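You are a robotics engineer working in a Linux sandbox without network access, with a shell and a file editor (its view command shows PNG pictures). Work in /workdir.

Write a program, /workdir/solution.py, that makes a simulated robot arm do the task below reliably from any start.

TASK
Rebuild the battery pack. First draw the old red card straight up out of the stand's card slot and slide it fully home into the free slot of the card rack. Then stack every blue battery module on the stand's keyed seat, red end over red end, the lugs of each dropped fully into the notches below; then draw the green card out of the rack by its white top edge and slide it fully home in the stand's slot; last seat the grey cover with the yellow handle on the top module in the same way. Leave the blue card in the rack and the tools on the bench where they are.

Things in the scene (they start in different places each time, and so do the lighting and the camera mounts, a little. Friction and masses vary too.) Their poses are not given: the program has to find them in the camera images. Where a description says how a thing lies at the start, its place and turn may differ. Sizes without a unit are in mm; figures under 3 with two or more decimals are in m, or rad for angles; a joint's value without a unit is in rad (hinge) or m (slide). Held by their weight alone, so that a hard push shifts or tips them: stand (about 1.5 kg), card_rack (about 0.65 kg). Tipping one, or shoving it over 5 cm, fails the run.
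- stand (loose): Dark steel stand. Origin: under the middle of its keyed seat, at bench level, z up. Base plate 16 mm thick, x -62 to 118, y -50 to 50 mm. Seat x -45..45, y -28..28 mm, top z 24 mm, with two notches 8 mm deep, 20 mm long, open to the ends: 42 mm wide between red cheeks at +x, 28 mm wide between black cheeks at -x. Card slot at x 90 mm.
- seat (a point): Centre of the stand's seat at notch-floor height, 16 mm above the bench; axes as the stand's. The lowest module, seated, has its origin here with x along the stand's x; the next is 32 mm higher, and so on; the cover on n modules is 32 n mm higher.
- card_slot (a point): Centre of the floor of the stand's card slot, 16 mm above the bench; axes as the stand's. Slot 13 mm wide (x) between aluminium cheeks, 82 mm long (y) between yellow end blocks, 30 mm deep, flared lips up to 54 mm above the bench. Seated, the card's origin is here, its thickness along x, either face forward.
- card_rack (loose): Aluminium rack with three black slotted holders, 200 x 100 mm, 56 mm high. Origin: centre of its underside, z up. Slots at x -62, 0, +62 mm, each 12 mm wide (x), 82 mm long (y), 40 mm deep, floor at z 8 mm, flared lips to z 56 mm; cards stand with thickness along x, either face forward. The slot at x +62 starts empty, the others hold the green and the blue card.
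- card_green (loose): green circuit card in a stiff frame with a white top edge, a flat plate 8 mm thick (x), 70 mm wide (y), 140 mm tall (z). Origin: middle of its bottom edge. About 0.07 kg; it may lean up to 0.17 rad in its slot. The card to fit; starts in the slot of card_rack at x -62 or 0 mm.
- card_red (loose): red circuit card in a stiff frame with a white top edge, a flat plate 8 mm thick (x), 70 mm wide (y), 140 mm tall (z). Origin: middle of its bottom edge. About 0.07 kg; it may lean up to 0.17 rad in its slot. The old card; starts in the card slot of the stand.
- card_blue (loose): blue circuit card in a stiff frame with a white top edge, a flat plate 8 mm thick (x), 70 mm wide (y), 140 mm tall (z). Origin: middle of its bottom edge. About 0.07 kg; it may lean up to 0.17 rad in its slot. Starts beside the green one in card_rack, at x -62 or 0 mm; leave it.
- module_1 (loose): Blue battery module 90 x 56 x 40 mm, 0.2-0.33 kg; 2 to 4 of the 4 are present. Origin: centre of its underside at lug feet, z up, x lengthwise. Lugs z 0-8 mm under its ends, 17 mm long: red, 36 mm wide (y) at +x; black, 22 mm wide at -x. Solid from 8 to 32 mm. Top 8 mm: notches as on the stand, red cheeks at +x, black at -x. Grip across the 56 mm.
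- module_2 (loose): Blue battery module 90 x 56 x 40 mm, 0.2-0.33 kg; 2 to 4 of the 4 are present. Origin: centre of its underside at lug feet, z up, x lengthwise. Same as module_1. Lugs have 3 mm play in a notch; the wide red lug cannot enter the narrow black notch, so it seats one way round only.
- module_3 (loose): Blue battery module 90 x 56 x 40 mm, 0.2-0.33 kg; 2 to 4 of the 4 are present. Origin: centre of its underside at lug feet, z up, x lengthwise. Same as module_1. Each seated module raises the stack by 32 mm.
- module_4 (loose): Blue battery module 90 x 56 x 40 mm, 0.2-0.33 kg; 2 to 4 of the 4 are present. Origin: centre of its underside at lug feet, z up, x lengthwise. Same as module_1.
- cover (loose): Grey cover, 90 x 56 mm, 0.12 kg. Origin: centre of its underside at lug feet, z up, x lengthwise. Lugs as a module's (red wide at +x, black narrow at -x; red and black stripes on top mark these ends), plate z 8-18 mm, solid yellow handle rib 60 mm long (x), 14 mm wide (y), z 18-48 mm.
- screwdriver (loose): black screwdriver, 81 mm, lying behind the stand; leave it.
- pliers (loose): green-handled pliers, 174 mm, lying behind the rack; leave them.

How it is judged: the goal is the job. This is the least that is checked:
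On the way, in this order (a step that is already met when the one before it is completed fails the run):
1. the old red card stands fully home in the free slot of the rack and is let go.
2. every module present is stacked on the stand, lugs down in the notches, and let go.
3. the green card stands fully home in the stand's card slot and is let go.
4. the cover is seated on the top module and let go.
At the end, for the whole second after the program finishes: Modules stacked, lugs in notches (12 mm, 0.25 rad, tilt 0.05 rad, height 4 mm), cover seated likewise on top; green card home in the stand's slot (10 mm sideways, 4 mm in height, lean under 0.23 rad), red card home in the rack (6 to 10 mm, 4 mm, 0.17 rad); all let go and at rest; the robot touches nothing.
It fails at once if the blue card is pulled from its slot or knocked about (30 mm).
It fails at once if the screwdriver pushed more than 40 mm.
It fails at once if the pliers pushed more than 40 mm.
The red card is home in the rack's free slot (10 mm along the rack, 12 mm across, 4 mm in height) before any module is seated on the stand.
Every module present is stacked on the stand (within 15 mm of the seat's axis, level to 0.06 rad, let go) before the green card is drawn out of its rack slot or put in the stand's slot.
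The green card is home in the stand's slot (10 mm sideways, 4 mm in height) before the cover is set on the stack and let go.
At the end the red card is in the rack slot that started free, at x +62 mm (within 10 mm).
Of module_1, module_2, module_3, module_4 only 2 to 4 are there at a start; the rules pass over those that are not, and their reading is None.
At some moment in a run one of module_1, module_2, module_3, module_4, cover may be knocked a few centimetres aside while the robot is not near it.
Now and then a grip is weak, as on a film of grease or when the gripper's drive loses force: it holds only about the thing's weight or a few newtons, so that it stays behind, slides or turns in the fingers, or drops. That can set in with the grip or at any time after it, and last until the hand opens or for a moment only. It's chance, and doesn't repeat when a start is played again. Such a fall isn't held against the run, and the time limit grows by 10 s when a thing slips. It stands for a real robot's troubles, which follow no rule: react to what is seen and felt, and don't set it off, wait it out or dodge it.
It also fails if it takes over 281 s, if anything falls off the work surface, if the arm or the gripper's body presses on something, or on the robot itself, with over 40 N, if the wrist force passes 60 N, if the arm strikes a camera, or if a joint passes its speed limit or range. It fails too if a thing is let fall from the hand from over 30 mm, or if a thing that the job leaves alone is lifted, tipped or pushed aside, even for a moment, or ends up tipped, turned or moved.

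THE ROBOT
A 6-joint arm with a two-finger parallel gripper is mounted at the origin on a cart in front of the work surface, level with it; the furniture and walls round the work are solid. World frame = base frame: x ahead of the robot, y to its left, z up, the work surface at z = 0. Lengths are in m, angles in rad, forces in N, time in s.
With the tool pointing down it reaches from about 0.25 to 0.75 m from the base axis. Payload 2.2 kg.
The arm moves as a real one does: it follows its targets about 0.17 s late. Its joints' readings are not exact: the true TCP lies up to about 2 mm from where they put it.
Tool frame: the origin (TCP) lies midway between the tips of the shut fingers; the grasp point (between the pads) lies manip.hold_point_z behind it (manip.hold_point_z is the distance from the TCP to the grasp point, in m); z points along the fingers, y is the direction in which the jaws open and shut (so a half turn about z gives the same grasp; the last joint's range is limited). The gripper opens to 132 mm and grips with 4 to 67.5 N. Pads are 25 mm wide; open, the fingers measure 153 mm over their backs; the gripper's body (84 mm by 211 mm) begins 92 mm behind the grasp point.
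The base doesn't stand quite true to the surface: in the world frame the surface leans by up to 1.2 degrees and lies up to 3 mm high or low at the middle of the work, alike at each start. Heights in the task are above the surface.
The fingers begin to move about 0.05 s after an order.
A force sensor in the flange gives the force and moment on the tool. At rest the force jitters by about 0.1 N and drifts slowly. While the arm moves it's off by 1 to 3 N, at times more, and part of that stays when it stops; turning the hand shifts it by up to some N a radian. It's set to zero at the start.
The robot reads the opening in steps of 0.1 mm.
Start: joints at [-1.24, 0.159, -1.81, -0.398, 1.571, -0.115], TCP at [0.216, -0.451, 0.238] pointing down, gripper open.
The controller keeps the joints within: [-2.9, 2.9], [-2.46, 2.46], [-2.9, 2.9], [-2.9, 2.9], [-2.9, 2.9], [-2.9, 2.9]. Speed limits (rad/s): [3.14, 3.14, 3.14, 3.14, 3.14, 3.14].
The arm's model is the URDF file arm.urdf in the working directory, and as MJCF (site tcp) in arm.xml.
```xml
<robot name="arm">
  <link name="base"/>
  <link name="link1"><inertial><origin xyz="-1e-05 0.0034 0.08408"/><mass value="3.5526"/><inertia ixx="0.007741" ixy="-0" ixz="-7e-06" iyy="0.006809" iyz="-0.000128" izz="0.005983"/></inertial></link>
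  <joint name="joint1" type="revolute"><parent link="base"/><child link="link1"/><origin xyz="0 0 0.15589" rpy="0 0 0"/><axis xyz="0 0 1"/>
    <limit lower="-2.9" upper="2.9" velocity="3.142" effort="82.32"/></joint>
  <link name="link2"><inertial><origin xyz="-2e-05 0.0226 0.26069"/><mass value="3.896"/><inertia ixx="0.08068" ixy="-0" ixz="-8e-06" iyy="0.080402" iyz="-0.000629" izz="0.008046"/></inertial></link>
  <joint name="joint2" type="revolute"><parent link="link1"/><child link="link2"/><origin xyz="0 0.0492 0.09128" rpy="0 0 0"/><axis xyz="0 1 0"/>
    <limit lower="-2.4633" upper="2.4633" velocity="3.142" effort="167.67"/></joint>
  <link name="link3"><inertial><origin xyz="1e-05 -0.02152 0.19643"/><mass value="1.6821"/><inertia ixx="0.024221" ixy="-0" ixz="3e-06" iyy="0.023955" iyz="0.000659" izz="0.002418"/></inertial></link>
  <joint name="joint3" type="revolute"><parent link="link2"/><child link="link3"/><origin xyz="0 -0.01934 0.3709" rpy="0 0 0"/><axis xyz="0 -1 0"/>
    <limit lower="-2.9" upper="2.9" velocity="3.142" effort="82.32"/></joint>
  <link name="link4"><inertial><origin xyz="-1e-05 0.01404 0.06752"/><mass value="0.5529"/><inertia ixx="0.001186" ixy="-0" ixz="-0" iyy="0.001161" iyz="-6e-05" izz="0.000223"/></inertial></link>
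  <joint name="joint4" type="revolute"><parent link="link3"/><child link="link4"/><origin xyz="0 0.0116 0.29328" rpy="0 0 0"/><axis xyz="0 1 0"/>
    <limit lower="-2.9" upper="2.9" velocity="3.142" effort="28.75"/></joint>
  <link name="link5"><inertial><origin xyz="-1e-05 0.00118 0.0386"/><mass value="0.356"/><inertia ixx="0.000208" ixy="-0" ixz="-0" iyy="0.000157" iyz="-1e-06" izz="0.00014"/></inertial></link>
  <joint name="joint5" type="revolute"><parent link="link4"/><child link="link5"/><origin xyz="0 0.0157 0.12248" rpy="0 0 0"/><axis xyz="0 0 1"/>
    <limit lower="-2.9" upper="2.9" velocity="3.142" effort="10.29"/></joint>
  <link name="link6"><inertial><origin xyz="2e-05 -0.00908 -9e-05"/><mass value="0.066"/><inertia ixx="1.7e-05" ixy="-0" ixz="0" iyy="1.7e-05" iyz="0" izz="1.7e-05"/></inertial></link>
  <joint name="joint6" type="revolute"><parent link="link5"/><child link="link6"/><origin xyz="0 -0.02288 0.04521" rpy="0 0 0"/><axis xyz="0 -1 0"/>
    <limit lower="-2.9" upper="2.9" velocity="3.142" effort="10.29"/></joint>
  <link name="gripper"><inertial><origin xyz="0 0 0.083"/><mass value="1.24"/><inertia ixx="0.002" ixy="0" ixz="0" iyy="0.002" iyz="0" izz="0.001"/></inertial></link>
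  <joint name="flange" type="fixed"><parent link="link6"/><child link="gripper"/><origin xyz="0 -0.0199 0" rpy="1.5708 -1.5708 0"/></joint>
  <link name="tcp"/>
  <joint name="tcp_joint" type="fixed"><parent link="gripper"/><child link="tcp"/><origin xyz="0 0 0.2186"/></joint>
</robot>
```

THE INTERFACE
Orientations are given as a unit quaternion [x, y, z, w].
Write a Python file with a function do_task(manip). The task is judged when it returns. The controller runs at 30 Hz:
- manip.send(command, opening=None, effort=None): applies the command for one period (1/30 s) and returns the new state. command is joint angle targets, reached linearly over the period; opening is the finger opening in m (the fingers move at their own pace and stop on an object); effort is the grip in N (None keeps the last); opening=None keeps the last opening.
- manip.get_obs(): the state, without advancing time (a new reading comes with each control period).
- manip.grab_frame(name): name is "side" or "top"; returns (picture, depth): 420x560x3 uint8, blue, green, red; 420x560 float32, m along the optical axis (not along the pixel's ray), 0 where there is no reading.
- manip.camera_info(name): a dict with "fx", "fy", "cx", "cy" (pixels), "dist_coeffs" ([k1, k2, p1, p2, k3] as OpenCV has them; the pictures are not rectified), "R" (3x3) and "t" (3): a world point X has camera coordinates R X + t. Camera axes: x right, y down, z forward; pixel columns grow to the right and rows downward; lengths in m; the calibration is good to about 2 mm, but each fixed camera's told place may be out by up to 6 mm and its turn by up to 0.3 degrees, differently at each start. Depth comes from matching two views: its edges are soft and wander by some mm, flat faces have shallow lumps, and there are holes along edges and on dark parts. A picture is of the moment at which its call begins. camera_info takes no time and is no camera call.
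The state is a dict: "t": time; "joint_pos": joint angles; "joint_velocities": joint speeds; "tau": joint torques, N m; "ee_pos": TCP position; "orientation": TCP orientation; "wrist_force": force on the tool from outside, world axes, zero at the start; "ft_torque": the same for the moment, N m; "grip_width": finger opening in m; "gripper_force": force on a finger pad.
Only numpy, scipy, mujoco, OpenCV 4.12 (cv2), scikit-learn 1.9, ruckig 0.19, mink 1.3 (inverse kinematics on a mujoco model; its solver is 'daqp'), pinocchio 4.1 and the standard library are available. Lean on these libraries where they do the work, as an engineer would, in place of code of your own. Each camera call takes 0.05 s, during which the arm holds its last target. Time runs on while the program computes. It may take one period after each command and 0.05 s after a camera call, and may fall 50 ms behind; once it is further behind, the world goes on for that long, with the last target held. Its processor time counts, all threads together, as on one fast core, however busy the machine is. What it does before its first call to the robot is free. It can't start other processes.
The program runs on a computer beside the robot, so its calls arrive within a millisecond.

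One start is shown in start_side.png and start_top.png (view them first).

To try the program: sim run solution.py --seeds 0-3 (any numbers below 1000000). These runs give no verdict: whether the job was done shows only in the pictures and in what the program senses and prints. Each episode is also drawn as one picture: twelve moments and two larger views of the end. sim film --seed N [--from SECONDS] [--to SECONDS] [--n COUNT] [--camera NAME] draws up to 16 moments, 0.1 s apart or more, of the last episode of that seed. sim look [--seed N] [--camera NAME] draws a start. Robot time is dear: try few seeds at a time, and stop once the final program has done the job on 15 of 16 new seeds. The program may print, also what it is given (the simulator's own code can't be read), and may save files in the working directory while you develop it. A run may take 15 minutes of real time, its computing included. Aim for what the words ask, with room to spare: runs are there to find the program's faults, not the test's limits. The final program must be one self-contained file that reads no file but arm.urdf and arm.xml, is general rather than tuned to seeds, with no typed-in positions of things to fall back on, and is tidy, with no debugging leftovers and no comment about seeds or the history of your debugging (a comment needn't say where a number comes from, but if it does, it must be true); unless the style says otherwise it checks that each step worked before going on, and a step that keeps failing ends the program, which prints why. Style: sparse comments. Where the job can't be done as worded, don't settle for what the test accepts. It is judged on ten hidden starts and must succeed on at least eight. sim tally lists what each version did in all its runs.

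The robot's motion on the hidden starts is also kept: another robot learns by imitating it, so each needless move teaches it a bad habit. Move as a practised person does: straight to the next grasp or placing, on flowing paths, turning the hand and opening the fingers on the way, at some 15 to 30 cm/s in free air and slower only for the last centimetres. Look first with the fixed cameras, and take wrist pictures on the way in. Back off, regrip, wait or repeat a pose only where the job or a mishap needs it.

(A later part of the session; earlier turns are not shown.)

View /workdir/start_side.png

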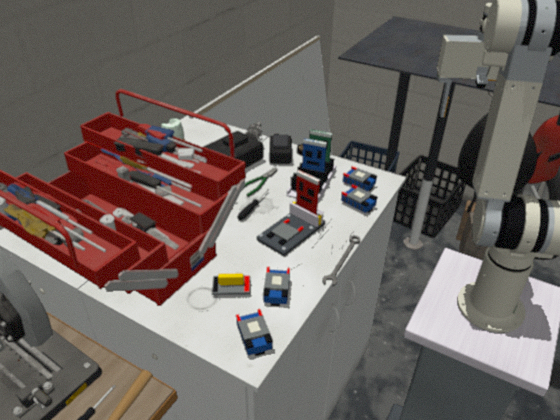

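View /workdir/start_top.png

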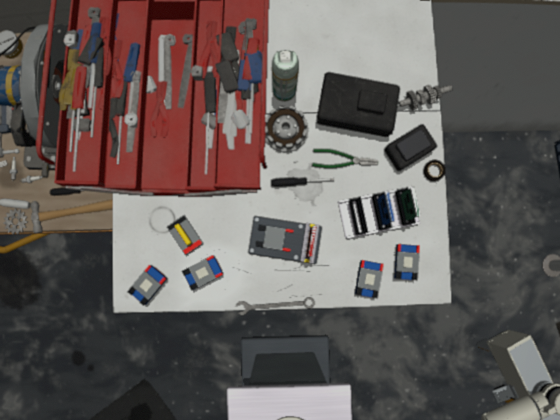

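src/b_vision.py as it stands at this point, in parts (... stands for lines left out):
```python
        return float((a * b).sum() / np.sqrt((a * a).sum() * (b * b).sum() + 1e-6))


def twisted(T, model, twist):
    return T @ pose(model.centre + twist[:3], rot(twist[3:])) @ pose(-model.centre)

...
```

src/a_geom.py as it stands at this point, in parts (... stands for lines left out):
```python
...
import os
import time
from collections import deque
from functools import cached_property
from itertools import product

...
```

```bash
cd /workdir; cat > t9.py <<'E'
from rp import *
d,arm,V=load(1);sc=Scene(V[:2],lambda:0);sc.things=[sc.stand,sc.rack,sc.blue]
for v in V[2:]: sc.calibrate([v])
rows=[]
for v in V:
    if v.name=='side' and min(abs(v.t-t) for t in(11.57,16.72,22.3))<.03:
        for fl in (0,1):
            ih=shift(0,0,.0017)@inv(Grasp('y',56,(0,0,12),0,fl,0).T);T=v.hand@ih
            if T[1,0]<0:break
        p=Patch(v.camera,v.picture,MODULE,T,v.robot+sc.bodies(),3)
        free=np.array([np.r_[ih[0,:3]*2*MM,0,0,0],np.r_[ih[2,:3]*8*MM,0,0,0],swing(MODULE,inv(ih)[:3,3],ih[1,:3]*.1)])
        for sch in((1.5,),(1.5,1.5),(1.5,1.5,.8,0,0,0),(0,0,0),(0,)*12,(1.5,1.5,.8)+(0,)*12):
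            T2,C=fit([p],T,free,schedule=sch);e=inv(T)@T2;print(v.t,len(sch),e[:3,3]*1e3,rotvec(e[:3,:3])*100,round(p.likeness(T2),3),np.sqrt(np.diag(C))*(2,8,10))
        dr=face_colours(MODULE,T)[v.camera.cast(p.window,[(MODULE,T)])[0]].mean(0)
        rows.append(cv2.resize(np.hstack([p.image,p.image*p.clear[...,None],dr]).astype(np.uint8),(1500,500),interpolation=0))
cv2.imwrite('a.png',np.vstack(rows))
E
python t9.py
```

View /workdir/a.png

```text
11.5667 1 [ 0.8 -0.   1.1] [ 0.  -1.8 -0. ] 0.86 [0.8 0.8 1.6]
11.5667 2 [0.8 0.  1.7] [ 0.  -2.1 -0. ] 0.855 [0.8 0.8 1.7]
11.5667 6 [0.7 0.  1.7] [ 0.  -2.2 -0. ] 0.855 [1.  1.  2.1]
11.5667 3 [ 0.8 -0.   1. ] [ 0.  -1.7  0. ] 0.86 [1. 1. 2.]
11.5667 12 [0.8 0.  1.5] [ 0.  -2.2  0. ] 0.855 [1.  1.  2.1]
11.5667 15 [0.7 0.  1.5] [ 0.  -2.2 -0. ] 0.855 [1.  1.  2.1]
16.7167 1 [0.3 0.  6.9] [ 0.  -9.3 -0. ] 0.911 [1.9 2.1 3.5]
16.7167 2 [ 0.3 -0.  10.8] [  0.  -13.4   0. ] 0.906 [1.8 2.2 3.1]
16.7167 6 [0.2 0.  5.5] [-0.  -5.3  0. ] 0.91 [1.9 2.  2.8]
16.7167 3 [0.3 0.  5.6] [ 0.  -6.3 -0. ] 0.911 [1.9 2.  2.9]
16.7167 12 [0.1 0.  5.6] [ 0.  -5.2  0. ] 0.909 [1.9 2.  2.8]
16.7167 15 [ 0.1 -0.   5.5] [ 0.  -5.1 -0. ] 0.91 [1.9 2.  2.8]
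22.3 1 [-0.1  0.   0.4] [0.  0.6 0. ] 0.836 [0.7 0.6 1.1]
22.3 2 [-0.2  0.   0.7] [0.  1.2 0. ] 0.843 [0.7 0.6 1.1]
22.3 6 [-0.4  0.   0.1] [0.  4.9 0. ] 0.866 [0.8 0.6 1.2]
22.3 3 [-0.1  0.  -0.4] [0.  3.7 0. ] 0.865 [0.8 0.6 1.2]
22.3 12 [-0.1  0.  -1. ] [0.  6.7 0. ] 0.87 [0.8 0.6 1.1]
22.3 15 [-0.2  0.  -0.8] [0.  6.8 0. ] 0.872 [0.8 0.6 1.1]
```

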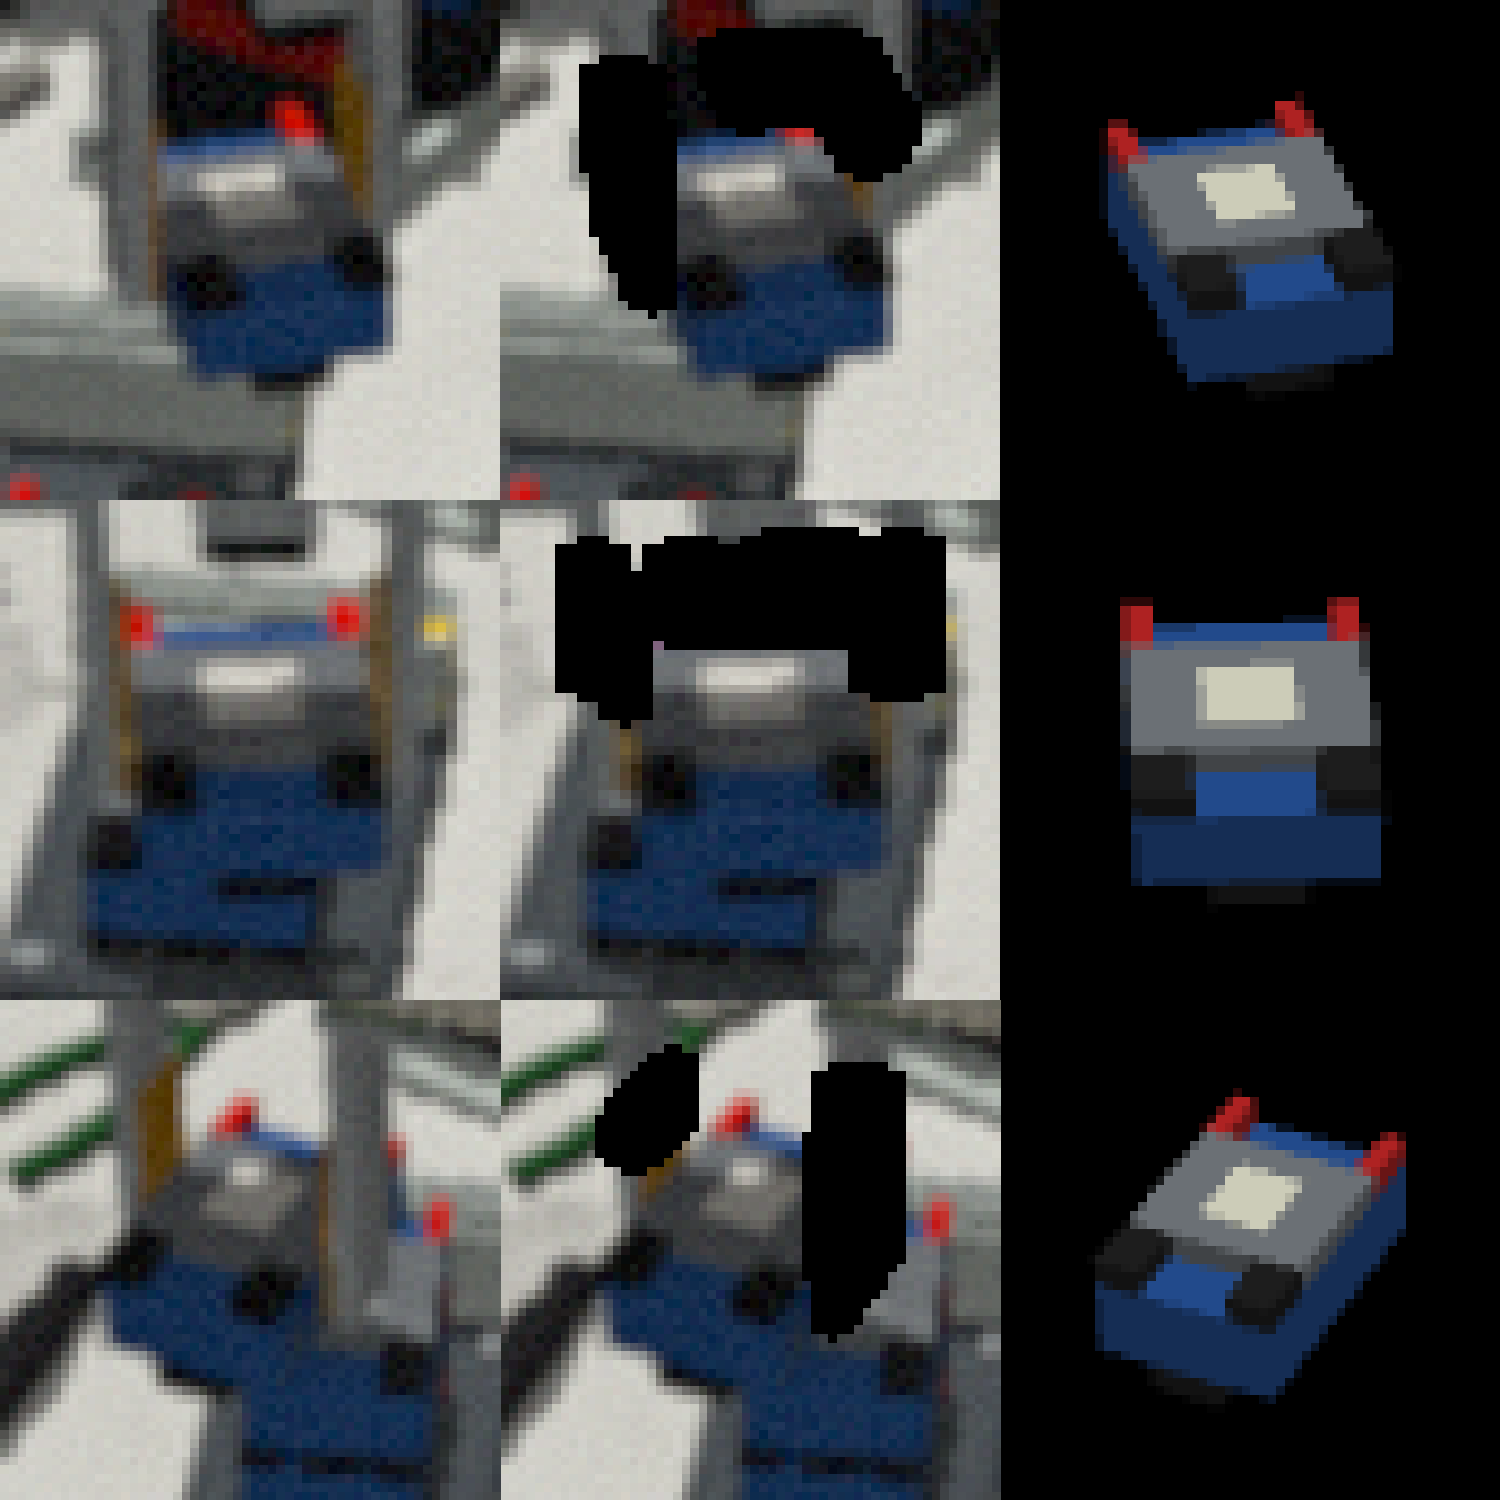

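```bash
cd /workdir; python - <<'E'
s=open('src/a_geom.py').read()
a=s.index("    def skin(");b=s.index("def pair(")
s=s[:a]+'''    def surface(self, spacing):
        """Points spread over the outer faces, with their normals and colours."""
        rows = []
        for (lo, hi, paint), axis, side in product(zip(self.lo, self.hi, self.paint), range(3), (-1, 1)):
            counts = np.rint((hi - lo) / spacing).clip(1).astype(int)
            ticks = [a + (b - a) * (np.arange(n) + 0.5) / n for a, b, n in zip(lo, hi, counts)]
            ticks[axis] = [hi[axis] if side > 0 else lo[axis]]
            if np.delete(hi - lo, axis).min() > 5 * MM:
                rows += [np.r_[p, side * np.eye(3)[axis], self.palette[paint]] for p in product(*ticks)]
        rows = np.array(rows)
        probe = (rows[:, :3] + 0.1 * MM * rows[:, 3:6])[:, None]
        return np.hsplit(rows[~((probe > self.lo) & (probe < self.hi)).all(2).any(1)], 3)

    def skin(self, spacing=12 * MM):
        """Points on the faces, edges and corners of the boxes."""
        points = []
        for lo, hi in zip(self.lo, self.hi):
            axes = [np.linspace(a, b, int(np.ceil((b - a) / spacing)) + 1) for a, b in zip(lo, hi)]
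            grid = np.stack(np.meshgrid(*axes), -1).reshape(-1, 3)
            points.append(grid[((grid == lo) | (grid == hi)).any(1)])
        return np.vstack(points)


'''+s[b:]
s=s.replace('''def wrap(''','''def tilt(T):
    return np.arccos(np.clip(T[2, 2], -1, 1))


def wrap(''')
open('src/a_geom.py','w').write(s)

s=open('src/c_scene.py').read()
# finder
s=s.replace('''def bench_pose(plane):''','''NEUTRAL, DARK, HUES = 0, 1, {RED: 2, YELLOW: 3, GREEN: 4, BLUE: 5}
FACES_UP = [rot(np.radians(v)) for v in ((0, 0, 0), (90, 0, 0), (-90, 0, 0), (0, 90, 0), (0, -90, 0), (180, 0, 0))]


def hue_classes(picture):
    hue, saturation, value = cv2.cvtColor(blur(picture, 0.6), cv2.COLOR_BGR2HSV).transpose(2, 0, 1).astype(float)
    coloured = saturation * value > 42 * (value + 25)
    spans = [(hue < 11) | (hue > 167), (hue > 17) & (hue < 35), (hue > 50) & (hue < 90), (hue > 98) & (hue < 122)]
    return np.select([coloured & span for span in spans], list(HUES.values()), value < 0.72 * np.percentile(value, 95))


class Evidence:
    """Scores many poses of a lost thing at once against the colours and depths of one view."""

    def __init__(self, view, known, scenery, model, hue):
        self.camera, self.depth = view.camera, view.depth
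        classes = hue_classes(view.picture)
        label, self.front = (a[0] for a in view.camera.cast(np.s_[0:420, 0:560], view.robot + known, fine=False))
        explained = (label > 0) & (view.depth > self.front - 10 * MM) | (view.depth == 0)
        new = (classes == hue) & ~grow(scenery == hue, 2) & ~explained
        new &= ~grow(view.camera.silhouette(view.robot + [b for b in known if hue_of(b[0]) == hue]), 1) | (
            view.depth < cv2.erode(self.front, np.ones((7, 7), np.uint8)) - 15 * MM)
        self.cloud = view.camera.cloud(view.depth)[cv2.erode(new.astype(np.uint8), np.ones((2, 2), np.uint8)) > 0]
        self.maps = blur(np.dstack([classes <= DARK] + [classes == k for k in range(1, 6)]).astype(np.float32), 0.9)
        self.points, self.normals, colours = model.surface(15 * MM)
        self.classes = np.array([HUES.get(tuple(c), DARK if c.max() < 130 else NEUTRAL) for c in colours])

    def score(self, R, p):
        """Summed agreement and summed weight of the faces turned to the camera."""
        points = self.points @ R.transpose(0, 2, 1) + p[:, None]
        facing = np.einsum("nij,ni->nj", R, self.camera.T[:3, 3] - p) @ self.normals.T
        weight = np.clip(2 * facing, 0, 1)
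        n, k = np.nonzero(weight)
        points = points[n, k]
        u, v = np.rint(self.camera.pixels(points)).clip(0, (559, 419)).astype(int).T
        z, seen = (points - self.camera.T[:3, 3]) @ self.camera.T[:3, 2], self.depth[v, u]
        agreement = (0.6 * self.maps[v, u, self.classes[k]]
                     + 0.4 * np.where(seen > 0, 1 / (1 + ((seen - z) / (9 * MM)) ** 2), 0.5))
        agreement = np.where(self.front[v, u] < z - 6 * MM, 0.55, agreement)
        return np.bincount(n, weight[n, k] * agreement, len(p)), weight.sum(1)


def hue_of(model):
    """The class of the model's largest coloured part."""
    sizes = [(np.prod(hi - lo), HUES[b[6]]) for b, lo, hi in zip(model.boxes, model.lo, model.hi) if b[6] in HUES]
    return max(sizes, default=(0, None))[1]


def hunt(model, evidence, near, bench, tick):
    """Likely poses of a thing that may lie any way up, by many hill climbs from its patch of colour."""
    cloud = np.vstack([e.cloud for e in evidence])
    cloud = cloud[(np.linalg.norm(cloud[:, :2] - near[:2], axis=1) < 0.35) & (np.abs(cloud[:, 2] - 0.1) < 0.12)]
    if len(cloud) < 12:
        return []
    rng = np.random.default_rng(0)
    cloud = rng.permutation(cloud)[:300]
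    middle, half = model.bounds.mean(0), np.ptp(model.bounds, axis=0) / 2
    apart = np.linalg.norm(cloud[:, None] - cloud, axis=2)
    cloud = cloud[apart[(apart < 0.04).sum(1).argmax()] < 1.5 * np.linalg.norm(half)][:50]
    corners = model.corners.reshape(-1, 3) - middle

    def rate(R, centre):
        tick()
        lowest = (bench[:3, 2] @ R @ corners.T).min(1) + (centre - bench[:3, 3]) @ bench[:3, 2]
        centre[:, 2] -= np.minimum(lowest, 0)
        agreement, weight = np.sum([e.score(R, centre - R @ middle) for e in evidence], 0)
        outside = np.maximum(np.abs((cloud - centre[:, None]) @ R) - half, 0)
        return agreement / weight + 0.3 * (1 / (1 + (outside ** 2).sum(2) / (8 * MM) ** 2)).mean(1)

    yaws = Rotation.from_rotvec(np.outer(np.arange(36) * np.pi / 18, (0, 0, 1))).as_matrix()
    R = np.concatenate([yaws @ face for face in FACES_UP] + [Rotation.random(500, rng).as_matrix()])
    centre = np.tile(cloud.mean(0) - (0, 0, half.min() / 2), (len(R), 1))
    score = rate(R, centre)
    for count, tries, spread in ((120, 6, 1), (80, 8, 1), (50, 12, 0.8), (30, 20, 0.6), (20, 30, 0.4),
                                 (14, 40, 0.3), (12, 40, 0.2), (12, 40, 0.12)):
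        keep = np.argsort(-score)[:count]
        R, centre, score = R[keep], centre[keep], score[keep]
        steps = rng.normal(size=(count * tries, 6)) * spread * rng.random((count * tries, 1))
        new_R = Rotation.from_rotvec(0.3 * steps[:, :3]).as_matrix() @ R.repeat(tries, 0)
        new_centre = centre.repeat(tries, 0) + 0.015 * steps[:, 3:]
        new_score = rate(new_R, new_centre)
        best = new_score.reshape(count, tries).argmax(1) + tries * np.arange(count)
        better = new_score[best] > score
        R[better], centre[better], score[better] = (a[best[better]] for a in (new_R, new_centre, new_score))
    poses = []
    for i in np.argsort(-score):
        if all(np.linalg.norm(rotvec(R[i] @ T[:3, :3].T)) > 0.3 for T in poses):
            poses.append(pose(centre[i] - R[i] @ middle, R[i]))
    return poses[:3]


def bench_pose(plane):''')
s=s.replace('''        self.tries = 0
''','''        self.start = T
        self.tries, self.upset = 0, False
''')
s=s.replace("        self.things = []\n","        self.things, self.lost = [], []\n")
s=s.replace("for t in self.things if t not in without]","for t in self.things if t not in without and t not in self.lost]")
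s=s.replace('''        self.clutter = self.map_clutter(top)
''','''        self.clutter = self.map_clutter(top)
        self.scenery = {view.camera: np.where(grow(view.camera.silhouette(self.bodies()), 3), NEUTRAL,
                                              hue_classes(view.picture)) for view in views}
''')
a=s.index("    def measure(");b=s.index("    def refit")
s=s[:a]+'''    def patches(self, thing, views, T=None):
        return [p for p in (self.patch(thing, view, T) for view in views) if p.seen > 0.25]

    def measure(self, thing, views, free, T=None):
        """Fitted pose and likeness of a thing; None if too little of it is in sight."""
        T = thing.T if T is None else T
        patches = self.patches(thing, views, T)
        if not patches:
            return None
        T = fit(patches, T, free, self.tick)[0]
        return T, likeness(patches, T)

    def level(self, T):
        """The freedom of a thing that slides and turns on a level support."""
        x, y, z = self.bench[:3, :3].T @ T[:3, :3]
        return np.array([np.r_[5 * MM * x, 0, 0, 0], np.r_[5 * MM * y, 0, 0, 0], np.r_[0, 0, 0, 0.1 * z]])

    def slots(self):
        return [self.stand.T @ STAND_SLOT] + [self.rack.T @ slot for slot in RACK_SLOTS]

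    def in_slot(self, card, T):
        """The card's pose with its foot on the floor of the slot that it is in; None if it is in none."""
        for slot in self.slots() if card.is_card else ():
            S = inv(slot) @ T
            if (np.abs(S[:3, 3]) < (10 * MM, 12 * MM, 12 * MM)).all() and tilt(S) < 0.25 and abs(S[0, 0]) > 0.95:
                lean = np.arctan2(S[0, 2], S[2, 2])
                return slot @ shift(*S[:2, 3]) @ turn(y=lean) @ turn(z=np.pi * (S[0, 0] < 0))
        return None

    def on_bench(self, model, T):
        """The pose set flat on the bench, if it nearly is so."""
        S = inv(self.bench) @ T
        axis = np.abs(S[2, :3]).argmax()
        swing_up = np.cross(S[:3, axis] * np.sign(S[2, axis]), (0, 0, 1))
        centre = apply(S, model.centre)
        S = pose(centre, rot(swing_up)) @ pose(-centre) @ S
        lowest = apply(S, model.corners)[..., 2].min()
        return self.bench @ shift(z=-lowest) @ S if np.linalg.norm(swing_up) < 0.07 and lowest < 4 * MM else None

    def freedom_of(self, thing):
        return self.level(thing.T) if self.in_slot(thing, thing.T) is None else IN_SLOT

    def move(self, thing, T):
        """Give a thing a new pose; the stand and the rack take along what stands on them."""
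        if thing in (self.stand, self.rack):
            for other in self.things:
                inside = apply(inv(thing.T), other.T[:3, 3])[:2]
                if other is not thing and (inside > thing.model.bounds[0, :2]).all() and (
                        inside < thing.model.bounds[1, :2]).all():
                    other.T = T @ inv(thing.T) @ other.T
        thing.T = T

    def verify(self, thing, views):
        """Whether a thing is still about where it was, following a small shift; None if it is out of sight."""
        patches = self.patches(thing, views)
        if not patches:
            return None
        overhead = patches[0].camera is self.calibration.cameras[0] and patches[0].seen > 0.5
        if overhead and not thing.is_card:
            patches = patches[:1]
        T = fit(patches, thing.T, self.freedom_of(thing), self.tick)[0]
        moved = np.linalg.norm(apply(T, thing.model.corners) - apply(thing.T, thing.model.corners), axis=2).max()
        note("verify", thing.name, (inv(thing.T) @ T)[:3, 3] * 1e3, rotvec((inv(thing.T) @ T)[:3, :3]) * 100, likeness(patches, T), overhead, [round(float(p.seen), 2) for p in patches])
        if likeness(patches, T) < thing.least_likeness:
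            return False
        if moved > (1 * MM if overhead else 4 * MM):
            self.move(thing, T)
        return True

    def settle(self, thing, views, T):
        """Fit from T with all freedom, then on the slot's floor or the bench if it is there."""
        found = self.measure(thing, views, LOOSE, T)
        if found and (T := self.in_slot(thing, found[0])) is not None:
            return self.measure(thing, views, IN_SLOT, T)
        if found and (T := self.on_bench(thing.model, found[0])) is not None:
            return self.measure(thing, views, self.level(T), T)
        return found

    def refind(self, thing, views, thorough):
        """Look for a lost thing: where it was, upright near there and, if thorough, lying anyhow."""
        def near(cells, heights):
            return (heights > 0.016) & (np.linalg.norm(cells - thing.middle[:2], axis=2) < 0.15)

        if thing in (self.stand, self.rack):
            free, poses = ON_BENCH, search(views[0], self.bench, thing.model, np.eye(3), near, 2)
            results = [self.measure(thing, views[:1], free, T) for T in poses]
        else:
            poses = [] if thing.is_card else search(views[0], self.bench, thing.model, np.eye(3), near, 3)
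            poses = [T for T in poses if not self.taken(thing, T)][:1] + [thing.T]
            if thorough:
                evidence = [Evidence(view, self.bodies(), self.scenery[view.camera], thing.model, hue_of(thing.model))
                            for view in views]
                poses += hunt(thing.model, evidence, thing.middle, self.bench, self.tick)
            results = [self.settle(thing, views, T) for T in poses]
        results = [r for r in results if r and not self.taken(thing, r[0])]
        note("refind", thing.name, thorough, [(round(float(r[1]), 2), round(float(tilt(r[0])), 2), (r[0][:3, 3] * 1e3).round().tolist()) for r in results])
        T, quality = max(results, key=lambda r: r[1], default=(None, 0))
        if quality < thing.least_likeness + (0 if thorough else 0.15):
            return False
        self.move(thing, T)
        self.lost.remove(thing)
        return True

    def taken(self, thing, T):
        """Whether a module at T would be one that is already known."""
        middle = apply(T, thing.model.bounds.mean(0))
        return any(other.model is thing.model and other not in self.lost and np.linalg.norm(other.middle - middle) < 0.02
                   for other in self.things)

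'''+s[b:]
s=s.replace('''    @property
    def middle(self):''','''    @property
    def least_likeness(self):
        return 0.7 if self.model in (MODULE, COVER) else 0.55

    @property
    def middle(self):''')
s=s.replace("        #DBG\n","")
s=s.replace('''        """Adjust the cameras to pictures of the hand at rest."""''','''        """Adjust the cameras to new pictures of the hand."""''')
open('src/c_scene.py','w').write(s)

s=open('src/b_vision.py').read()
s=s.replace('''def twisted(''','''def likeness(patches, T):
    return np.average([p.likeness(T) for p in patches], weights=[(p.body & p.clear).sum() for p in patches])


def twisted(''')
open('src/b_vision.py','w').write(s)

s=open('src/d_arm.py').read()
s=s.replace('''def hand_pose(place)''','''class Dropped(Mishap):
    pass


class WeakGrip(Mishap):
    pass


def hand_pose(place)''')
s=s.replace("TRAVEL, TURNING = 0.28, 1.7\n","TRAVEL, TURNING = 0.28, 1.7\nGRIP_FORCE = 22\n")
a=s.index("    def reaches(");b=s.index("    @property\n    def hand(")
s=s[:a]+'''    def links(self, q):
        self.forward(q)
        return [(model, pose(self.data.body(name).xpos, self.data.body(name).xmat.reshape(3, 3)))
                for name, model in LINKS.items()]

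    def posture(self, place):
        """Joint angles for a place, if the arm gets there well away from its limits and from itself."""
        bearing = np.arctan2(place[1], place[0])
        q = self.inverse(hand_pose(place), np.array([bearing, 0.3, -1.9, -0.6, np.pi / 2, bearing - place[3]]))
        if q is None or abs(q[5]) > 2.75 or not (-2.6 < q[2] < -0.4 and -1.7 < q[3] < 1.3 and 0.3 < q[4] < 2.8):
            return None
        wrist = [np.linalg.norm(self.data.body(name).xpos[:2]) for name in ("link4", "link6")]
        return q if wrist[0] > 0.1 + 0.08 * (self.data.body("link4").xpos[2] < 0.33) and wrist[1] > 0.26 else None

'''+s[b:]
s=s.replace('''        if self.held_width and self.width < self.held_width - 4 * MM:
            self.held_width = None
            self.queue.clear()
            raise Mishap("the grip is lost")
''','''        if self.held_width:
            self.watch_grip()
''')
s=s.replace('''    def tick(self):''','''    def watch_grip(self):
        force = self.obs["gripper_force"]
        if self.width < self.held_width - 4 * MM:
            self.opening, self.held_width = self.held_width + 12 * MM, None
            self.queue.clear()
            raise Dropped("the grip is lost")
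        if force < 0.7 * self.grip_force:
            self.weak, self.effort = True, 60
            if self.obs["ee_pos"][2] < self.gripped_at[2, 3] + 3 * MM and not self.lifted:
                self.halt()
                self.opening, self.held_width = self.held_width + 12 * MM, None
                raise WeakGrip("the grip is weak")
        elif force > 1.4 * self.grip_force:
            self.effort = self.grip_force
        self.lifted |= self.obs["ee_pos"][2] > self.gripped_at[2, 3] + 3 * MM

    def hold(self):
        """Start watching the grip just taken."""
        self.held_width, self.gripped_at, self.grip_force = self.width, self.hand, self.effort
        self.weak = self.lifted = False

    def guard(self):
        """Start watching for blows, from the force as it is now."""
        self.forces = deque([self.forces[-1]], self.forces.maxlen)
        self.guarded = True

    def tick(self):''')
s=s.replace('''        self.wait(0.4)
        self.guarded = True''','''        self.wait(0.4)
        self.guard()''')
s=s.replace('''        self.held_width, self.guarded = None, True
''','''        self.held_width, self.gripped_at, self.grip_force = None, None, GRIP_FORCE
        self.guarded, self.weak, self.lifted = True, False, False
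''')
a=s.index("            self.forward(self.obs[\"joint_pos\"])\n            links");b=s.index("            self.clock = time.process_time()\n        return views")
s=s[:a]+'''            views.append(View(self.cameras[name], *self.manip.grab_frame(name), self.hand, self.width,
                              self.links(self.obs["joint_pos"])))
'''+s[b:]
open('src/d_arm.py','w').write(s)
E
cat > src/e_job.py <<'E'


# ---------------------------------------------------------------- grasps and paths

CLEARANCE = 25 * MM
STEEPEST = np.radians(66)
BODY_SKIN = np.vstack([Model([(-26, 26, -106, 106, -218, -103.5, IVORY)]).skin(), WRIST.skin(15 * MM)])
SKINS = {model: model.skin(30 * MM) for model in LINKS.values()}
SKINS.update({model: model.skin() for model in (MODULE, COVER, *CARDS.values())})


@cache
def hand_skin(opening_mm):
    return np.vstack([BODY_SKIN, Model(fingers(opening_mm * MM)).skin(8 * MM)])


def moved(place, step):
    return place + np.r_[step, 0, 0, 0]


def up(place, height):
    return moved(place, (0, 0, height))


class Grasp:
    """The hand's pose in a thing's frame: jaws along an axis, swung about it, the TCP depth past a point."""

    def __init__(self, axis, width, point, depth, angle, flipped, cost):
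        jaws = turn(z=-np.pi / 2) if axis == "x" else np.eye(4)
        self.T = (pose(np.array(point) * MM) @ jaws @ turn(y=np.radians(angle)) @ turn(z=np.pi * flipped)
                  @ FLIP @ shift(z=depth * MM))
        self.width, self.cost = width, cost


@cache
def grasps(model):
    holds = []
    for angle in range(-165, 181, 15):
        sin, cos = np.sin(np.radians(angle)), np.cos(np.radians(angle))
        if model is MODULE:
            holds += [("y", 56, (x, 0, 22), depth, angle, cost) for x, depth, cost in
                      ((0, 10, 0), (0, 0, 1), (0, -8, 2), (-14, 8, 2), (14, 8, 2))]
            holds += [("x", 90, (0, 0, 20), depth, angle, cost) for depth, cost in ((6, 4), (-4, 5))]
        elif model is COVER:
            if abs(angle) <= 75:
                holds += [(axis, width, (0, 0, 22 + 12 * abs(sin)), 0, angle, cost)
                          for axis, width, cost in (("y", 14, 0), ("x", 60, 3))]
            holds += [(axis, width, (0, 0, 13), depth, angle, 4)
                      for axis, width in (("y", 56), ("x", 90)) for depth in (8, 2)]
        elif abs(angle) <= 60:
            holds.append(("x", 8, (0, 0, 105), -12, angle, 0))
            if abs(angle) >= 30:
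                holds += [("y", 70, (np.sign(sin) * (12 * cos + x), 0, z), 0, angle, cost)
                          for x, z, cost in ((-8, 110, 2), (-2.7, 110, 3), (-2.7, 75, 4))]
    return [Grasp(*hold[:5], flipped, hold[5]) for hold in holds for flipped in (0, 1)]


def upper_hull(z):
    """Indices of the corners of a string drawn taut over evenly spaced heights."""
    hull = [0]
    while hull[-1] < len(z) - 1:
        i = hull[-1]
        slopes = (z[i + 1:] - z[i]) / np.arange(1, len(z) - i)
        hull.append(len(z) - 1 - int(np.argmax(slopes[::-1])))
    return hull


class Move:
    """One pick and place: to the thing's goal turned by way, or else to a rest on the bench."""

    def __init__(self, thing, grasp, opening, way, rest):
        self.thing, self.grasp, self.opening, self.way, self.rest = thing, grasp, opening, way, rest
        self.in_hand, self.slipped = inv(grasp.T), False


# ---------------------------------------------------------------- the job

class Job:
    def __init__(self, manip):
        self.arm = Arm(manip)
        self.scene = Scene(self.arm.look("top", "side"), self.arm.tick)
        self.move = None
        self.unchecked, self.pictures = [], []

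    # What is done and what comes next

    @staticmethod
    def seated(thing, seat):
        T = inv(seat) @ thing.T
        return (np.abs(T[:3, 3]) < (6 * MM, 6 * MM, 3 * MM)).all() and tilt(T) < 0.06 and abs(yaw_of(T)) < 0.15

    def home(self, card):
        T = self.scene.in_slot(card, card.T)
        return T is not None and np.linalg.norm((T - self.goal(card))[:3, 3]) < 0.02

    def stack(self):
        """The seated modules from the bottom up, and the seat on top of them."""
        stand = self.scene.stand.T
        free = [m for m in self.scene.modules if not (self.move and m is self.move.thing)]
        modules, seat = [], stand @ shift(z=SEAT)
        while top := next((m for m in free if self.seated(m, seat)), None):
            modules.append(top)
            T = inv(stand) @ top.T
            seat = stand @ shift(*T[:2, 3], SEAT + PITCH * len(modules)) @ turn(z=yaw_of(T))
        return modules, seat

    def goal(self, thing):
        scene = self.scene
        if thing is scene.red:
            return scene.rack.T @ RACK_SLOTS[2]
        return scene.stand.T @ STAND_SLOT if thing is scene.green else self.stack()[1]

    def on_stand(self):
        """The modules and cover that lie on the stand unseated, the highest first."""
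        scene, (stacked, seat) = self.scene, self.stack()
        blocks = [t for t in [*scene.modules, scene.cover] if t not in stacked
                  and np.linalg.norm(t.middle[:2] - seat[:2, 3]) < 0.07]
        return sorted(blocks, key=lambda t: -t.middle[2])

    def due(self):
        """The things of which one is to be moved next."""
        scene = self.scene
        if not self.home(scene.red):
            return [scene.red]
        stacked, seat = self.stack()
        if loose := [m for m in scene.modules if m not in stacked]:
            return self.on_stand()[:1] or sorted(loose, key=lambda m: np.linalg.norm(m.middle[:2] - self.arm.place[:2]))
        if not self.home(scene.green):
            return [scene.green]
        return [] if self.seated(scene.cover, seat) else [scene.cover]

    # Planning

    def fits(self, heights, T, opening):
        """Whether the hand, and the arm behind it, has room at T and on the way in."""
        self.arm.tick()
        points = apply(T, hand_skin(opening))
        if self.scene.headroom(heights, np.vstack([points, points - 0.02 * T[:3, 2]])) < 0.5 * MM:
            return False
        q = self.arm.posture(place_of(T))
        return q is not None and all(self.scene.headroom(heights, apply(L, SKINS[model])) > 0.02
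                                     for model, L in self.arm.links(q)[2:])

    def rests(self, thing, heights):
        """Poses on the bench, with their costs, from which a thing that lies badly is easier to place."""
        scene = self.scene
        spots = [thing.middle] + [t.start[:3, 3] for t in (*scene.modules, scene.cover)]
        if thing.is_card:
            faces = [(face, 0) for face in FACES_UP[3:5]]
        else:
            faces = [(FACES_UP[0], 0)] + [(face, 15) for face in FACES_UP[1:5] if tilt(thing.T) > 1.9]
        for (i, spot), (face, cost), yaw in product(enumerate(spots), faces, np.arange(8) * np.pi / 4):
            S = turn(z=yaw) @ pose(R=face)
            corners = apply(S, thing.model.corners).reshape(-1, 3)
            low, high = corners.min(0), corners.max(0)
            T = scene.bench @ shift(*(apply(inv(scene.bench), spot) - (low + high) / 2)[:2], -low[2]) @ S
            if thing.is_card:
                cost = 6 * abs(T[:2, 2] @ unit(spot[:2]))
            if (i or thing.upset and thing.middle[2] < 0.06) and scene.headroom(
                    heights, apply(T, SKINS[thing.model])) > -2 * MM:
                yield T, cost + 5 * np.linalg.norm(spot - thing.middle) + 2 * (i == 0)

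    def plan(self, thing, direct):
        """The easiest move that has room both where the thing is and where it goes."""
        heights = self.scene.height_map(3 * MM, thing)
        if direct:
            ways = [np.eye(4), turn(z=np.pi)][:1 + thing.is_card]
            goals = [(self.goal(thing) @ way, 0, way, None) for way in ways]
        else:
            goals = [(T, cost, None, T) for T, cost in self.rests(thing, self.scene.height_map(12 * MM, thing))]
        options = []
        for grasp in grasps(thing.model):
            T = thing.T @ grasp.T
            lean = np.arccos(-T[2, 2].clip(-1, 1))
            if lean > STEEPEST or abs(T[2, 1]) > 0.75:
                continue
            pick = place_of(T)
            for goal, cost, way, rest in goals:
                P = goal @ grasp.T
                put_lean = np.arccos(-P[2, 2].clip(-1, 1))
                if put_lean < STEEPEST and abs(P[2, 1]) < 0.1:
                    yaw = place_of(P)[3]
                    turning = abs(pick[3] - self.arm.place[3]) + 1.3 * abs(yaw - pick[3]) + 0.3 * abs(yaw)
                    cost += grasp.cost + 0.3 * turning + 3 * (lean + put_lean + lean ** 2 + put_lean ** 2)
                    options.append((cost, grasp, P, way, rest))
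        openings = {}
        for _, grasp, P, way, rest in sorted(options, key=lambda option: option[0]):
            if grasp not in openings:
                openings[grasp] = next((grasp.width + gap for gap in (24, 16, 9)
                                        if self.fits(heights, thing.T @ grasp.T, grasp.width + gap)), None)
            if openings[grasp] and self.fits(heights, P, grasp.width + 12):
                return Move(thing, grasp, openings[grasp], way, rest)
        return None

    def choose(self, due):
        for thing in due:
            blocked = not thing.is_card and any(t is not thing for t in self.on_stand())
            if (thing.is_card or tilt(thing.T) < 0.4 and not blocked) and (move := self.plan(thing, True)):
                return move
        for thing in due:
            if move := self.plan(thing, False):
                return move
        raise Failure(f"there is no room to grasp the {due[0].name}")

    def route(self, goal, skin, lift, *without):
        """Legs to the goal or to above it: up by at least lift, then taut over all that is in the way."""
        heights = self.scene.height_map(10 * MM, *without)
        places = np.linspace(self.arm.place, goal, 25)
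        points = np.array([apply(hand_pose(place), skin) for place in places])
        places[:, 2] += CLEARANCE - self.scene.headroom(heights, points)
        places[0, 2] = max(places[0, 2], self.arm.place[2] + lift)
        places[-1, 2] = max(places[-1, 2], goal[2])
        return [(places[i], TRAVEL) for i in upper_hull(places[:, 2])]

    # Looking

    def calibrate(self):
        if self.pictures:
            views, self.pictures = self.pictures, []
            self.scene.calibrate(views)
            x = self.scene.calibration.x
            note("cal", x[:12] * 1e3, np.degrees(x[12:14]) * 10, x[12:] @ (.45, 0, 1) * 1e3)

    def verify(self, things, views):
        """Check the things that are in sight; those not in their places are marked as lost."""
        for thing in [t for t in things if t not in self.scene.lost]:
            there = self.scene.verify(thing, views)
            if there is not None and thing in self.unchecked:
                self.unchecked.remove(thing)
            if there is False:
                self.scene.lost.append(thing)

    def exposed(self):
        """All things but the held one and the modules that others cover."""
        stacked, seat = self.stack()
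        covered = stacked if self.seated(self.scene.cover, seat) or self.on_stand() else stacked[:-1]
        return [t for t in self.scene.things if t not in covered and not (self.move and t is self.move.thing)]

    def glance(self, views):
        """Find again any loose module or cover that has been knocked aside; true if there was one."""
        scene, stacked = self.scene, self.stack()[0]
        knocked = []
        for thing in [t for t in (*scene.modules, scene.cover) if t not in stacked + self.unchecked]:
            patches = scene.patches(thing, views[:1]) or scene.patches(thing, views[1:])
            if patches and likeness(patches, thing.T) < 0.8:
                knocked.append(thing)
        self.verify(knocked, views)
        for thing in [t for t in knocked if t in scene.lost]:
            scene.refind(thing, views, False)
        return bool(knocked)

    def stand_back(self, height=0.0):
        """Draw the hand towards the base, out of the cameras' way."""
        arm = self.arm
        bearing = np.arctan2(arm.place[1], arm.place[0])
        radius = max(0.29, np.linalg.norm(arm.place[:2]) - 0.24)
        goal = np.r_[radius * np.cos(bearing), radius * np.sin(bearing), max(arm.place[2] + height, 0.16),
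                     np.clip(arm.place[3], bearing - 1.9, bearing + 1.9), 0, 0]
        arm.start(self.route(goal, hand_skin(round(arm.opening / MM)), 0.04))
        arm.run()

    def recover(self):
        """Find the lost things, first from where the hand is, then with the hand out of the way."""
        scene, arm = self.scene, self.arm
        arm.run()
        for attempt in range(3):
            if attempt == 0 and any(thing.upset for thing in scene.lost):
                continue
            if attempt == 1:
                self.stand_back()
            views = arm.look("top", "side")
            if attempt:
                self.verify(self.exposed(), views)
            for thing in list(scene.lost):
                before = thing.T
                if scene.refind(thing, views, attempt > 0) and not np.allclose(thing.T, before, atol=0.05):
                    self.unchecked = [t for t in self.exposed() if t is not thing and not attempt]
            if not scene.lost:
                return
        raise Failure(f"the {scene.lost[0].name} cannot be found")

    # Moving things

    def fetch(self, move):
        """Bring the open hand round the thing; false if the scene turns out to have changed."""
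        arm, scene, thing = self.arm, self.scene, move.thing

        def target():
            return place_of(thing.T @ move.grasp.T)

        goal = target()
        if np.abs(goal - arm.place).max() < 0.03 and np.linalg.norm((goal - arm.place)[:3]) < 0.01:
            arm.opening = move.opening * MM
            arm.start([(goal, 0.05)])
            arm.run()
            return True
        inward = hand_pose(goal)[:3, 2]
        skin = np.vstack([hand_skin(move.opening), hand_skin(round(arm.width / MM))[len(BODY_SKIN):]])
        legs = self.route(moved(goal, -0.04 * inward), skin, 0)
        descent = [(moved(goal, -0.04 * inward), 0.2)]
        descent += [(moved(goal, -0.008 * inward), 0.05), (goal, 0.012)] if thing.upset else [(goal, 0.13)]
        arm.start(legs + descent)
        arm.open_above(legs[0][0][2] - CLEARANCE + 5 * MM, move.opening * MM)
        if views := self.pictures:
            before = thing.T
            changed = self.glance(views) and thing.T is not before
            self.calibrate()
            if changed or scene.lost:
                arm.queue.clear()
                return False
        arm.run(leave=len(sample(legs[-1][0], descent)) + 7)
        views = arm.look("top", "side")
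        self.verify([thing], views)
        if scene.lost or np.linalg.norm((target() - goal)[:3]) > 0.012:
            arm.queue.clear()
            return False
        if len(scene.calibration.hand_sightings[0]) < 6:
            scene.calibrate(views)
        arm.bend(target() - goal, 4)
        self.verify(self.unchecked, views)
        if scene.lost or thing not in self.due():
            arm.queue.clear()
            return False
        if thing.upset:
            arm.run(leave=len(sample(descent[0][0], descent[1:])) - 12)
            self.touch(np.median(arm.forces, 0))
        arm.run()
        return True

    def grip(self, move):
        arm, thing = self.arm, move.thing
        thing.tries += 1
        if thing.tries > 8:
            raise Failure(f"the {thing.name} could not be placed in 8 tries")
        arm.opening, arm.effort, arm.guarded = 0.0, GRIP_FORCE * (2 if thing.upset else 1), False
        self.pictures = arm.look("top", "side")
        for _ in range(45):
            width = arm.width
            arm.step()
            if width - arm.width < 0.3 * MM and (arm.obs["gripper_force"] > 2 or width < 2 * MM):
                break
        note("grip", thing.name, arm.width * 1e3, arm.obs["gripper_force"], arm.wrench()[:3] - arm.forces[0][:3])
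        if abs(arm.width / MM - move.grasp.width) > 3:
            closed, arm.opening = arm.width, move.opening * MM
            arm.wait(0.3)
            arm.guard()
            thing.upset = True
            self.scene.lost.append(thing)
            raise Mishap(f"the fingers closed to {closed / MM:.0f} mm on the {thing.name}")
        self.move = move
        arm.hold()
        arm.guard()

    def as_gripped(self, move):
        """The thing's pose in the hand: the jaws centre and square it, the rest is as it lay."""
        T = inv(self.arm.gripped_at) @ move.thing.T @ move.grasp.T
        note("hold", T[:3, 3] * 1e3, rotvec(T[:3, :3]) * 100)
        return shift(T[0, 3], 0, T[2, 3]) @ turn(y=np.arctan2(T[0, 2], T[2, 2])) @ inv(move.grasp.T)

    def check_hold(self, move, view):
        """See whether the thing has slid or turned in the fingers; the hand's shadow allows no finer look."""
        thing, T = move.thing, view.hand @ move.in_hand
        patches = self.scene.patches(thing, [view], T)
        if not patches:
            return
        across, jaws, along = move.in_hand[:3, :3]
        pivot = apply(inv(move.in_hand), (0, 0, -0.012))
        free = [np.r_[across * 2 * MM, 0, 0, 0], np.r_[along * 8 * MM, 0, 0, 0], swing(thing.model, pivot, jaws * 0.15)]
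        expected = likeness(patches, T)
        starts = [np.eye(4)]
        if expected < 0.75:
            starts += [shift(z=0.012)] + [shift(z=-0.008) @ turn(y=a) @ shift(z=0.012) for a in (-0.6, -0.25, 0.25, 0.6)]
        results = [self.scene.measure(thing, [view], free, view.hand @ S @ move.in_hand) for S in starts]
        seen, quality = max(filter(None, results), key=lambda r: r[1])
        d = inv(T) @ seen
        note("inhand", d[:3, 3] * 1e3, rotvec(d[:3, :3]) * 100, expected, quality)
        if quality > max(expected + 0.06, thing.least_likeness):
            move.in_hand, move.slipped = inv(view.hand) @ seen, True

    def target(self, move):
        goal = self.goal(move.thing) @ move.way if move.rest is None else move.rest
        return place_of(goal @ inv(move.in_hand))

    def descent(self, move, goal):
        """Legs down to a little past the goal, slow where a contact may come."""
        if move.thing.is_card and move.rest is None:
            mouth = self.mouth(move)
            legs = [(mouth + 13 * MM, 0.15), (mouth - 2 * MM, 0.035), (8 * MM, 0.08), (2 * MM, 0.025)]
        else:
            legs = [(15 * MM, 0.15), (2 * MM, 0.025)]
        past = 2.5 * MM
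        if move.slipped or move.thing.upset:
            legs, past = [(legs[0][0] + 10 * MM, 0.1), (2 * MM, 0.025)], 7 * MM
        return [(moved(goal, self.scene.bench[:3, 2] * h), speed) for h, speed in legs + [(-past, 0.012)]]

    def mouth(self, move):
        return 40 * MM if move.thing is self.scene.red else 30 * MM

    def carry(self, move):
        """Take the held thing to its place and let go; true if it was felt to be home."""
        arm, thing = self.arm, move.thing
        fresh = not arm.lifted
        if fresh:
            move.in_hand = self.as_gripped(move)
        goal = self.target(move)
        skin = np.vstack([hand_skin(move.grasp.width), apply(move.in_hand, SKINS[thing.model])])
        legs = self.route(up(goal, 0.04), skin, 0.04, thing)
        descent = self.descent(move, goal)
        arm.start([(up(arm.place, 0.03 if thing.is_card else 0.005), 0.15)] + legs + descent)
        self.calibrate()
        if fresh:
            move.in_hand = self.as_gripped(move)
        arm.bend(self.target(move) - goal, 10)
        goal = self.target(move)
        arm.run(leave=len(sample(legs[-1][0], descent)) + 6)
        views = arm.look("top", "side") if thing.is_card else arm.look("side")
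        self.check_hold(move, views[-1])
        if thing.is_card:
            self.scene.calibrate(views)
        if move.slipped:
            goal = self.target(move)
            skin = np.vstack([hand_skin(move.grasp.width), apply(move.in_hand, SKINS[thing.model])])
            legs, descent = self.route(up(goal, 0.04), skin, 0, thing), self.descent(move, goal)
            arm.start(legs + descent)
        else:
            arm.bend(self.target(move) - goal, 4)
        arm.run(leave=len(sample(legs[-1][0], descent)) - 6)
        return self.seat(move)

    def touch(self, tare):
        """Run on until the hand meets something; gives the wrench then, or None at the path's end."""
        arm = self.arm
        arm.guarded = free = False
        try:
            while arm.moving:
                arm.step()
                pressing = arm.wrench()[2] - tare[2]
                if free and pressing > 3.5 or pressing > 35:
                    wrench = arm.wrench(2) - tare
                    arm.halt((0, 0, 1 * MM))
                    return wrench
                free = free or pressing < 2
        except Dropped:
            arm.halt()
            raise
        return None

    def seat(self, move):
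        """Lower the held thing until it is felt to be home; if it catches on the way, feel for the opening."""
        arm, thing, goal = self.arm, move.thing, self.target(move)
        axes = self.goal(thing)[:3, :3]
        tare, nudges = np.median(arm.forces, 0), None
        while True:
            wrench = self.touch(tare)
            high = arm.hand[2, 3] - goal[2]
            note("touch", thing.name, high * 1e3, *([] if wrench is None else [wrench[:3] @ axes, wrench[3:] @ axes * 100]), (arm.hand[:3, 3] - goal[:3]) @ axes * 1e3)
            if wrench is None or move.rest is not None:
                return False
            if high < (self.mouth(move) - 10 * MM if thing.is_card else 3.5 * MM):
                return high < 3.5 * MM and not (move.slipped or arm.weak)
            if nudges is None:
                if thing.is_card:
                    side = -np.sign(wrench[3:] @ axes[:, 1])
                    nudges = [(side * x, y) for x, y in ((2, 0), (-2, 0), (4.5, 0), (-4.5, 0), (1, 5), (-1, -5))]
                else:
                    nudges = [] if move.slipped or arm.weak else [(3, 0), (-3, 0), (0, 3), (0, -3)]
            if not nudges:
                if thing.is_card:
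                    thing.tries += 3
                    move.slipped = True
                    self.unchecked = [self.scene.stand, self.scene.rack]
                    raise Mishap(f"the {thing.name} will not go into its slot")
                return False
            aim = moved(goal, axes[:, :2] @ nudges.pop(0) * MM)
            above = moved(aim, axes[:, 2] * (high + 4 * MM))
            arm.start([(up(arm.place, 3 * MM), 0.03), (above, 0.02)]
                      + [leg for leg in self.descent(move, aim) if leg[0][2] < above[2]])

    def release(self, move, home):
        arm, scene, thing = self.arm, self.scene, move.thing
        T = arm.hand @ move.in_hand
        if home and not thing.is_card:
            seat = self.goal(thing)
            T = seat @ shift(*(inv(seat) @ T)[:2, 3]) @ turn(z=yaw_of(inv(seat) @ T))
        thing.T, thing.upset, self.move = T, not home, None
        width, arm.held_width = arm.width, None
        arm.opening = width + 12 * MM
        self.pictures = arm.look("top", "side")
        for _ in range(20):
            if arm.width > width + 6 * MM:
                break
            arm.step()
        arm.guard()
        if home:
            self.unchecked += [t for t in (thing, scene.rack if thing is scene.red else scene.stand)
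                               if t not in self.unchecked]
        else:
            scene.lost.append(thing)

    def drop(self, weak):
        """Note that the held thing has left the hand."""
        arm, move, self.move = self.arm, self.move, None
        thing, self.pictures = move.thing, []
        if weak:
            arm.guarded = False
            arm.wait(0.25)
        else:
            thing.upset = np.linalg.norm((arm.hand - arm.gripped_at)[:3, 3]) > 0.06
            if thing.upset:
                thing.T = arm.hand @ move.in_hand
            self.scene.lost.append(thing)
        arm.guard()

    def finish(self):
        """Withdraw the hand and look the finished pack over."""
        self.stand_back(0.04)
        self.verify(self.exposed(), self.arm.look("top", "side"))
        return not self.scene.lost and not self.due()

    def run(self):
        for _ in range(80):
            try:
                if self.move:
                    if self.move.thing.tries > 8:
                        raise Failure(f"the {self.move.thing.name} could not be placed")
                    self.release(self.move, self.carry(self.move))
                elif self.scene.lost:
                    self.recover()
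                elif due := self.due():
                    move = self.choose(due)
                    note("plan", move.thing.name, move.grasp.width, move.grasp.cost, move.opening, place_of(move.thing.T @ move.grasp.T) * 1e3, move.rest is not None)
                    if self.fetch(move):
                        self.grip(move)
                elif self.finish():
                    return
            except Mishap as mishap:
                print(f"{self.arm.obs['t']:.1f} s: {mishap}")
                if isinstance(mishap, (Dropped, WeakGrip)):
                    self.drop(isinstance(mishap, WeakGrip))
        raise Failure("the job makes no headway")


def do_task(manip):
    try:
        Job(manip).run()
        print("The pack is rebuilt.")
    except Failure as reason:
        print("Stopped:", reason)
E
python - <<'E'
s=open('src/a_geom.py').read()
s=s.replace("import cached_property","import cache, cached_property")
open('src/a_geom.py','w').write(s)
s=open('src/d_arm.py').read()
s=s.replace('''    def tick(self):''','''    def open_above(self, height, opening):
        """Set the fingers on the way, once the TCP has risen to a height."""
        self.next_opening = height, opening

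    def tick(self):''')
s=s.replace('''    def step(self):
''','''    def step(self):
        if self.next_opening and self.obs["ee_pos"][2] > self.next_opening[0]:
            self.opening, self.next_opening = self.next_opening[1], None
''')
s=s.replace("        self.opening, self.effort = None, None\n","        self.opening, self.next_opening, self.effort = self.width, None, None\n")
s=s.replace('''        self.queue = deque(sample(self.place, legs))
''','''        self.queue, self.next_opening = deque(sample(self.place, legs)), None
''')
open('src/d_arm.py','w').write(s)
E
sh go.sh 0-3 dev.py '^\S+ (plan|verify|touch|inhand|refind|grip)'
```

```text

seed 0: stopped at 40.48 s: the program stopped with an error, or used up its computing time (40.48 s, 1.23 s of it while the program computed)
  peaks (forces smoothed over 0.04 s; joint_speed as a share of its limit): {'wrist_N': 10.13, 'joint_speed': 0.68}
    Traceback (most recent call last):
      File "/workdir/dev.py", line 1721, in do_task
        _pk.dump(dict(log=_R.log,frames=_R.frames,notes=_R.notes,top_info=manip.camera_info('top'),side_info=manip.camera_info('side')),open('data/k_%s.pkl'%k,'wb'))
        ~~~~~~~~^^^^^^^^^^^^^^^^^^^^^^^^^^^^^^^^^^^^^^^^^^^^^^^^^^^^^^^^^^^^^^^^^^^^^^^^^^^^^^^^^^^^^^^^^^^^^^^^^^^^^^^^^^^^^^^^^^^^^^^^^^^^^^^^^^^^^^^^^^^^^^^^^^^^^
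    OSError: [Errno 27] File too large
    The pack is rebuilt.
Traceback (most recent call last):
  File "<stdin>", line 8, in <module>
_pickle.UnpicklingError: pickle data was truncated
```

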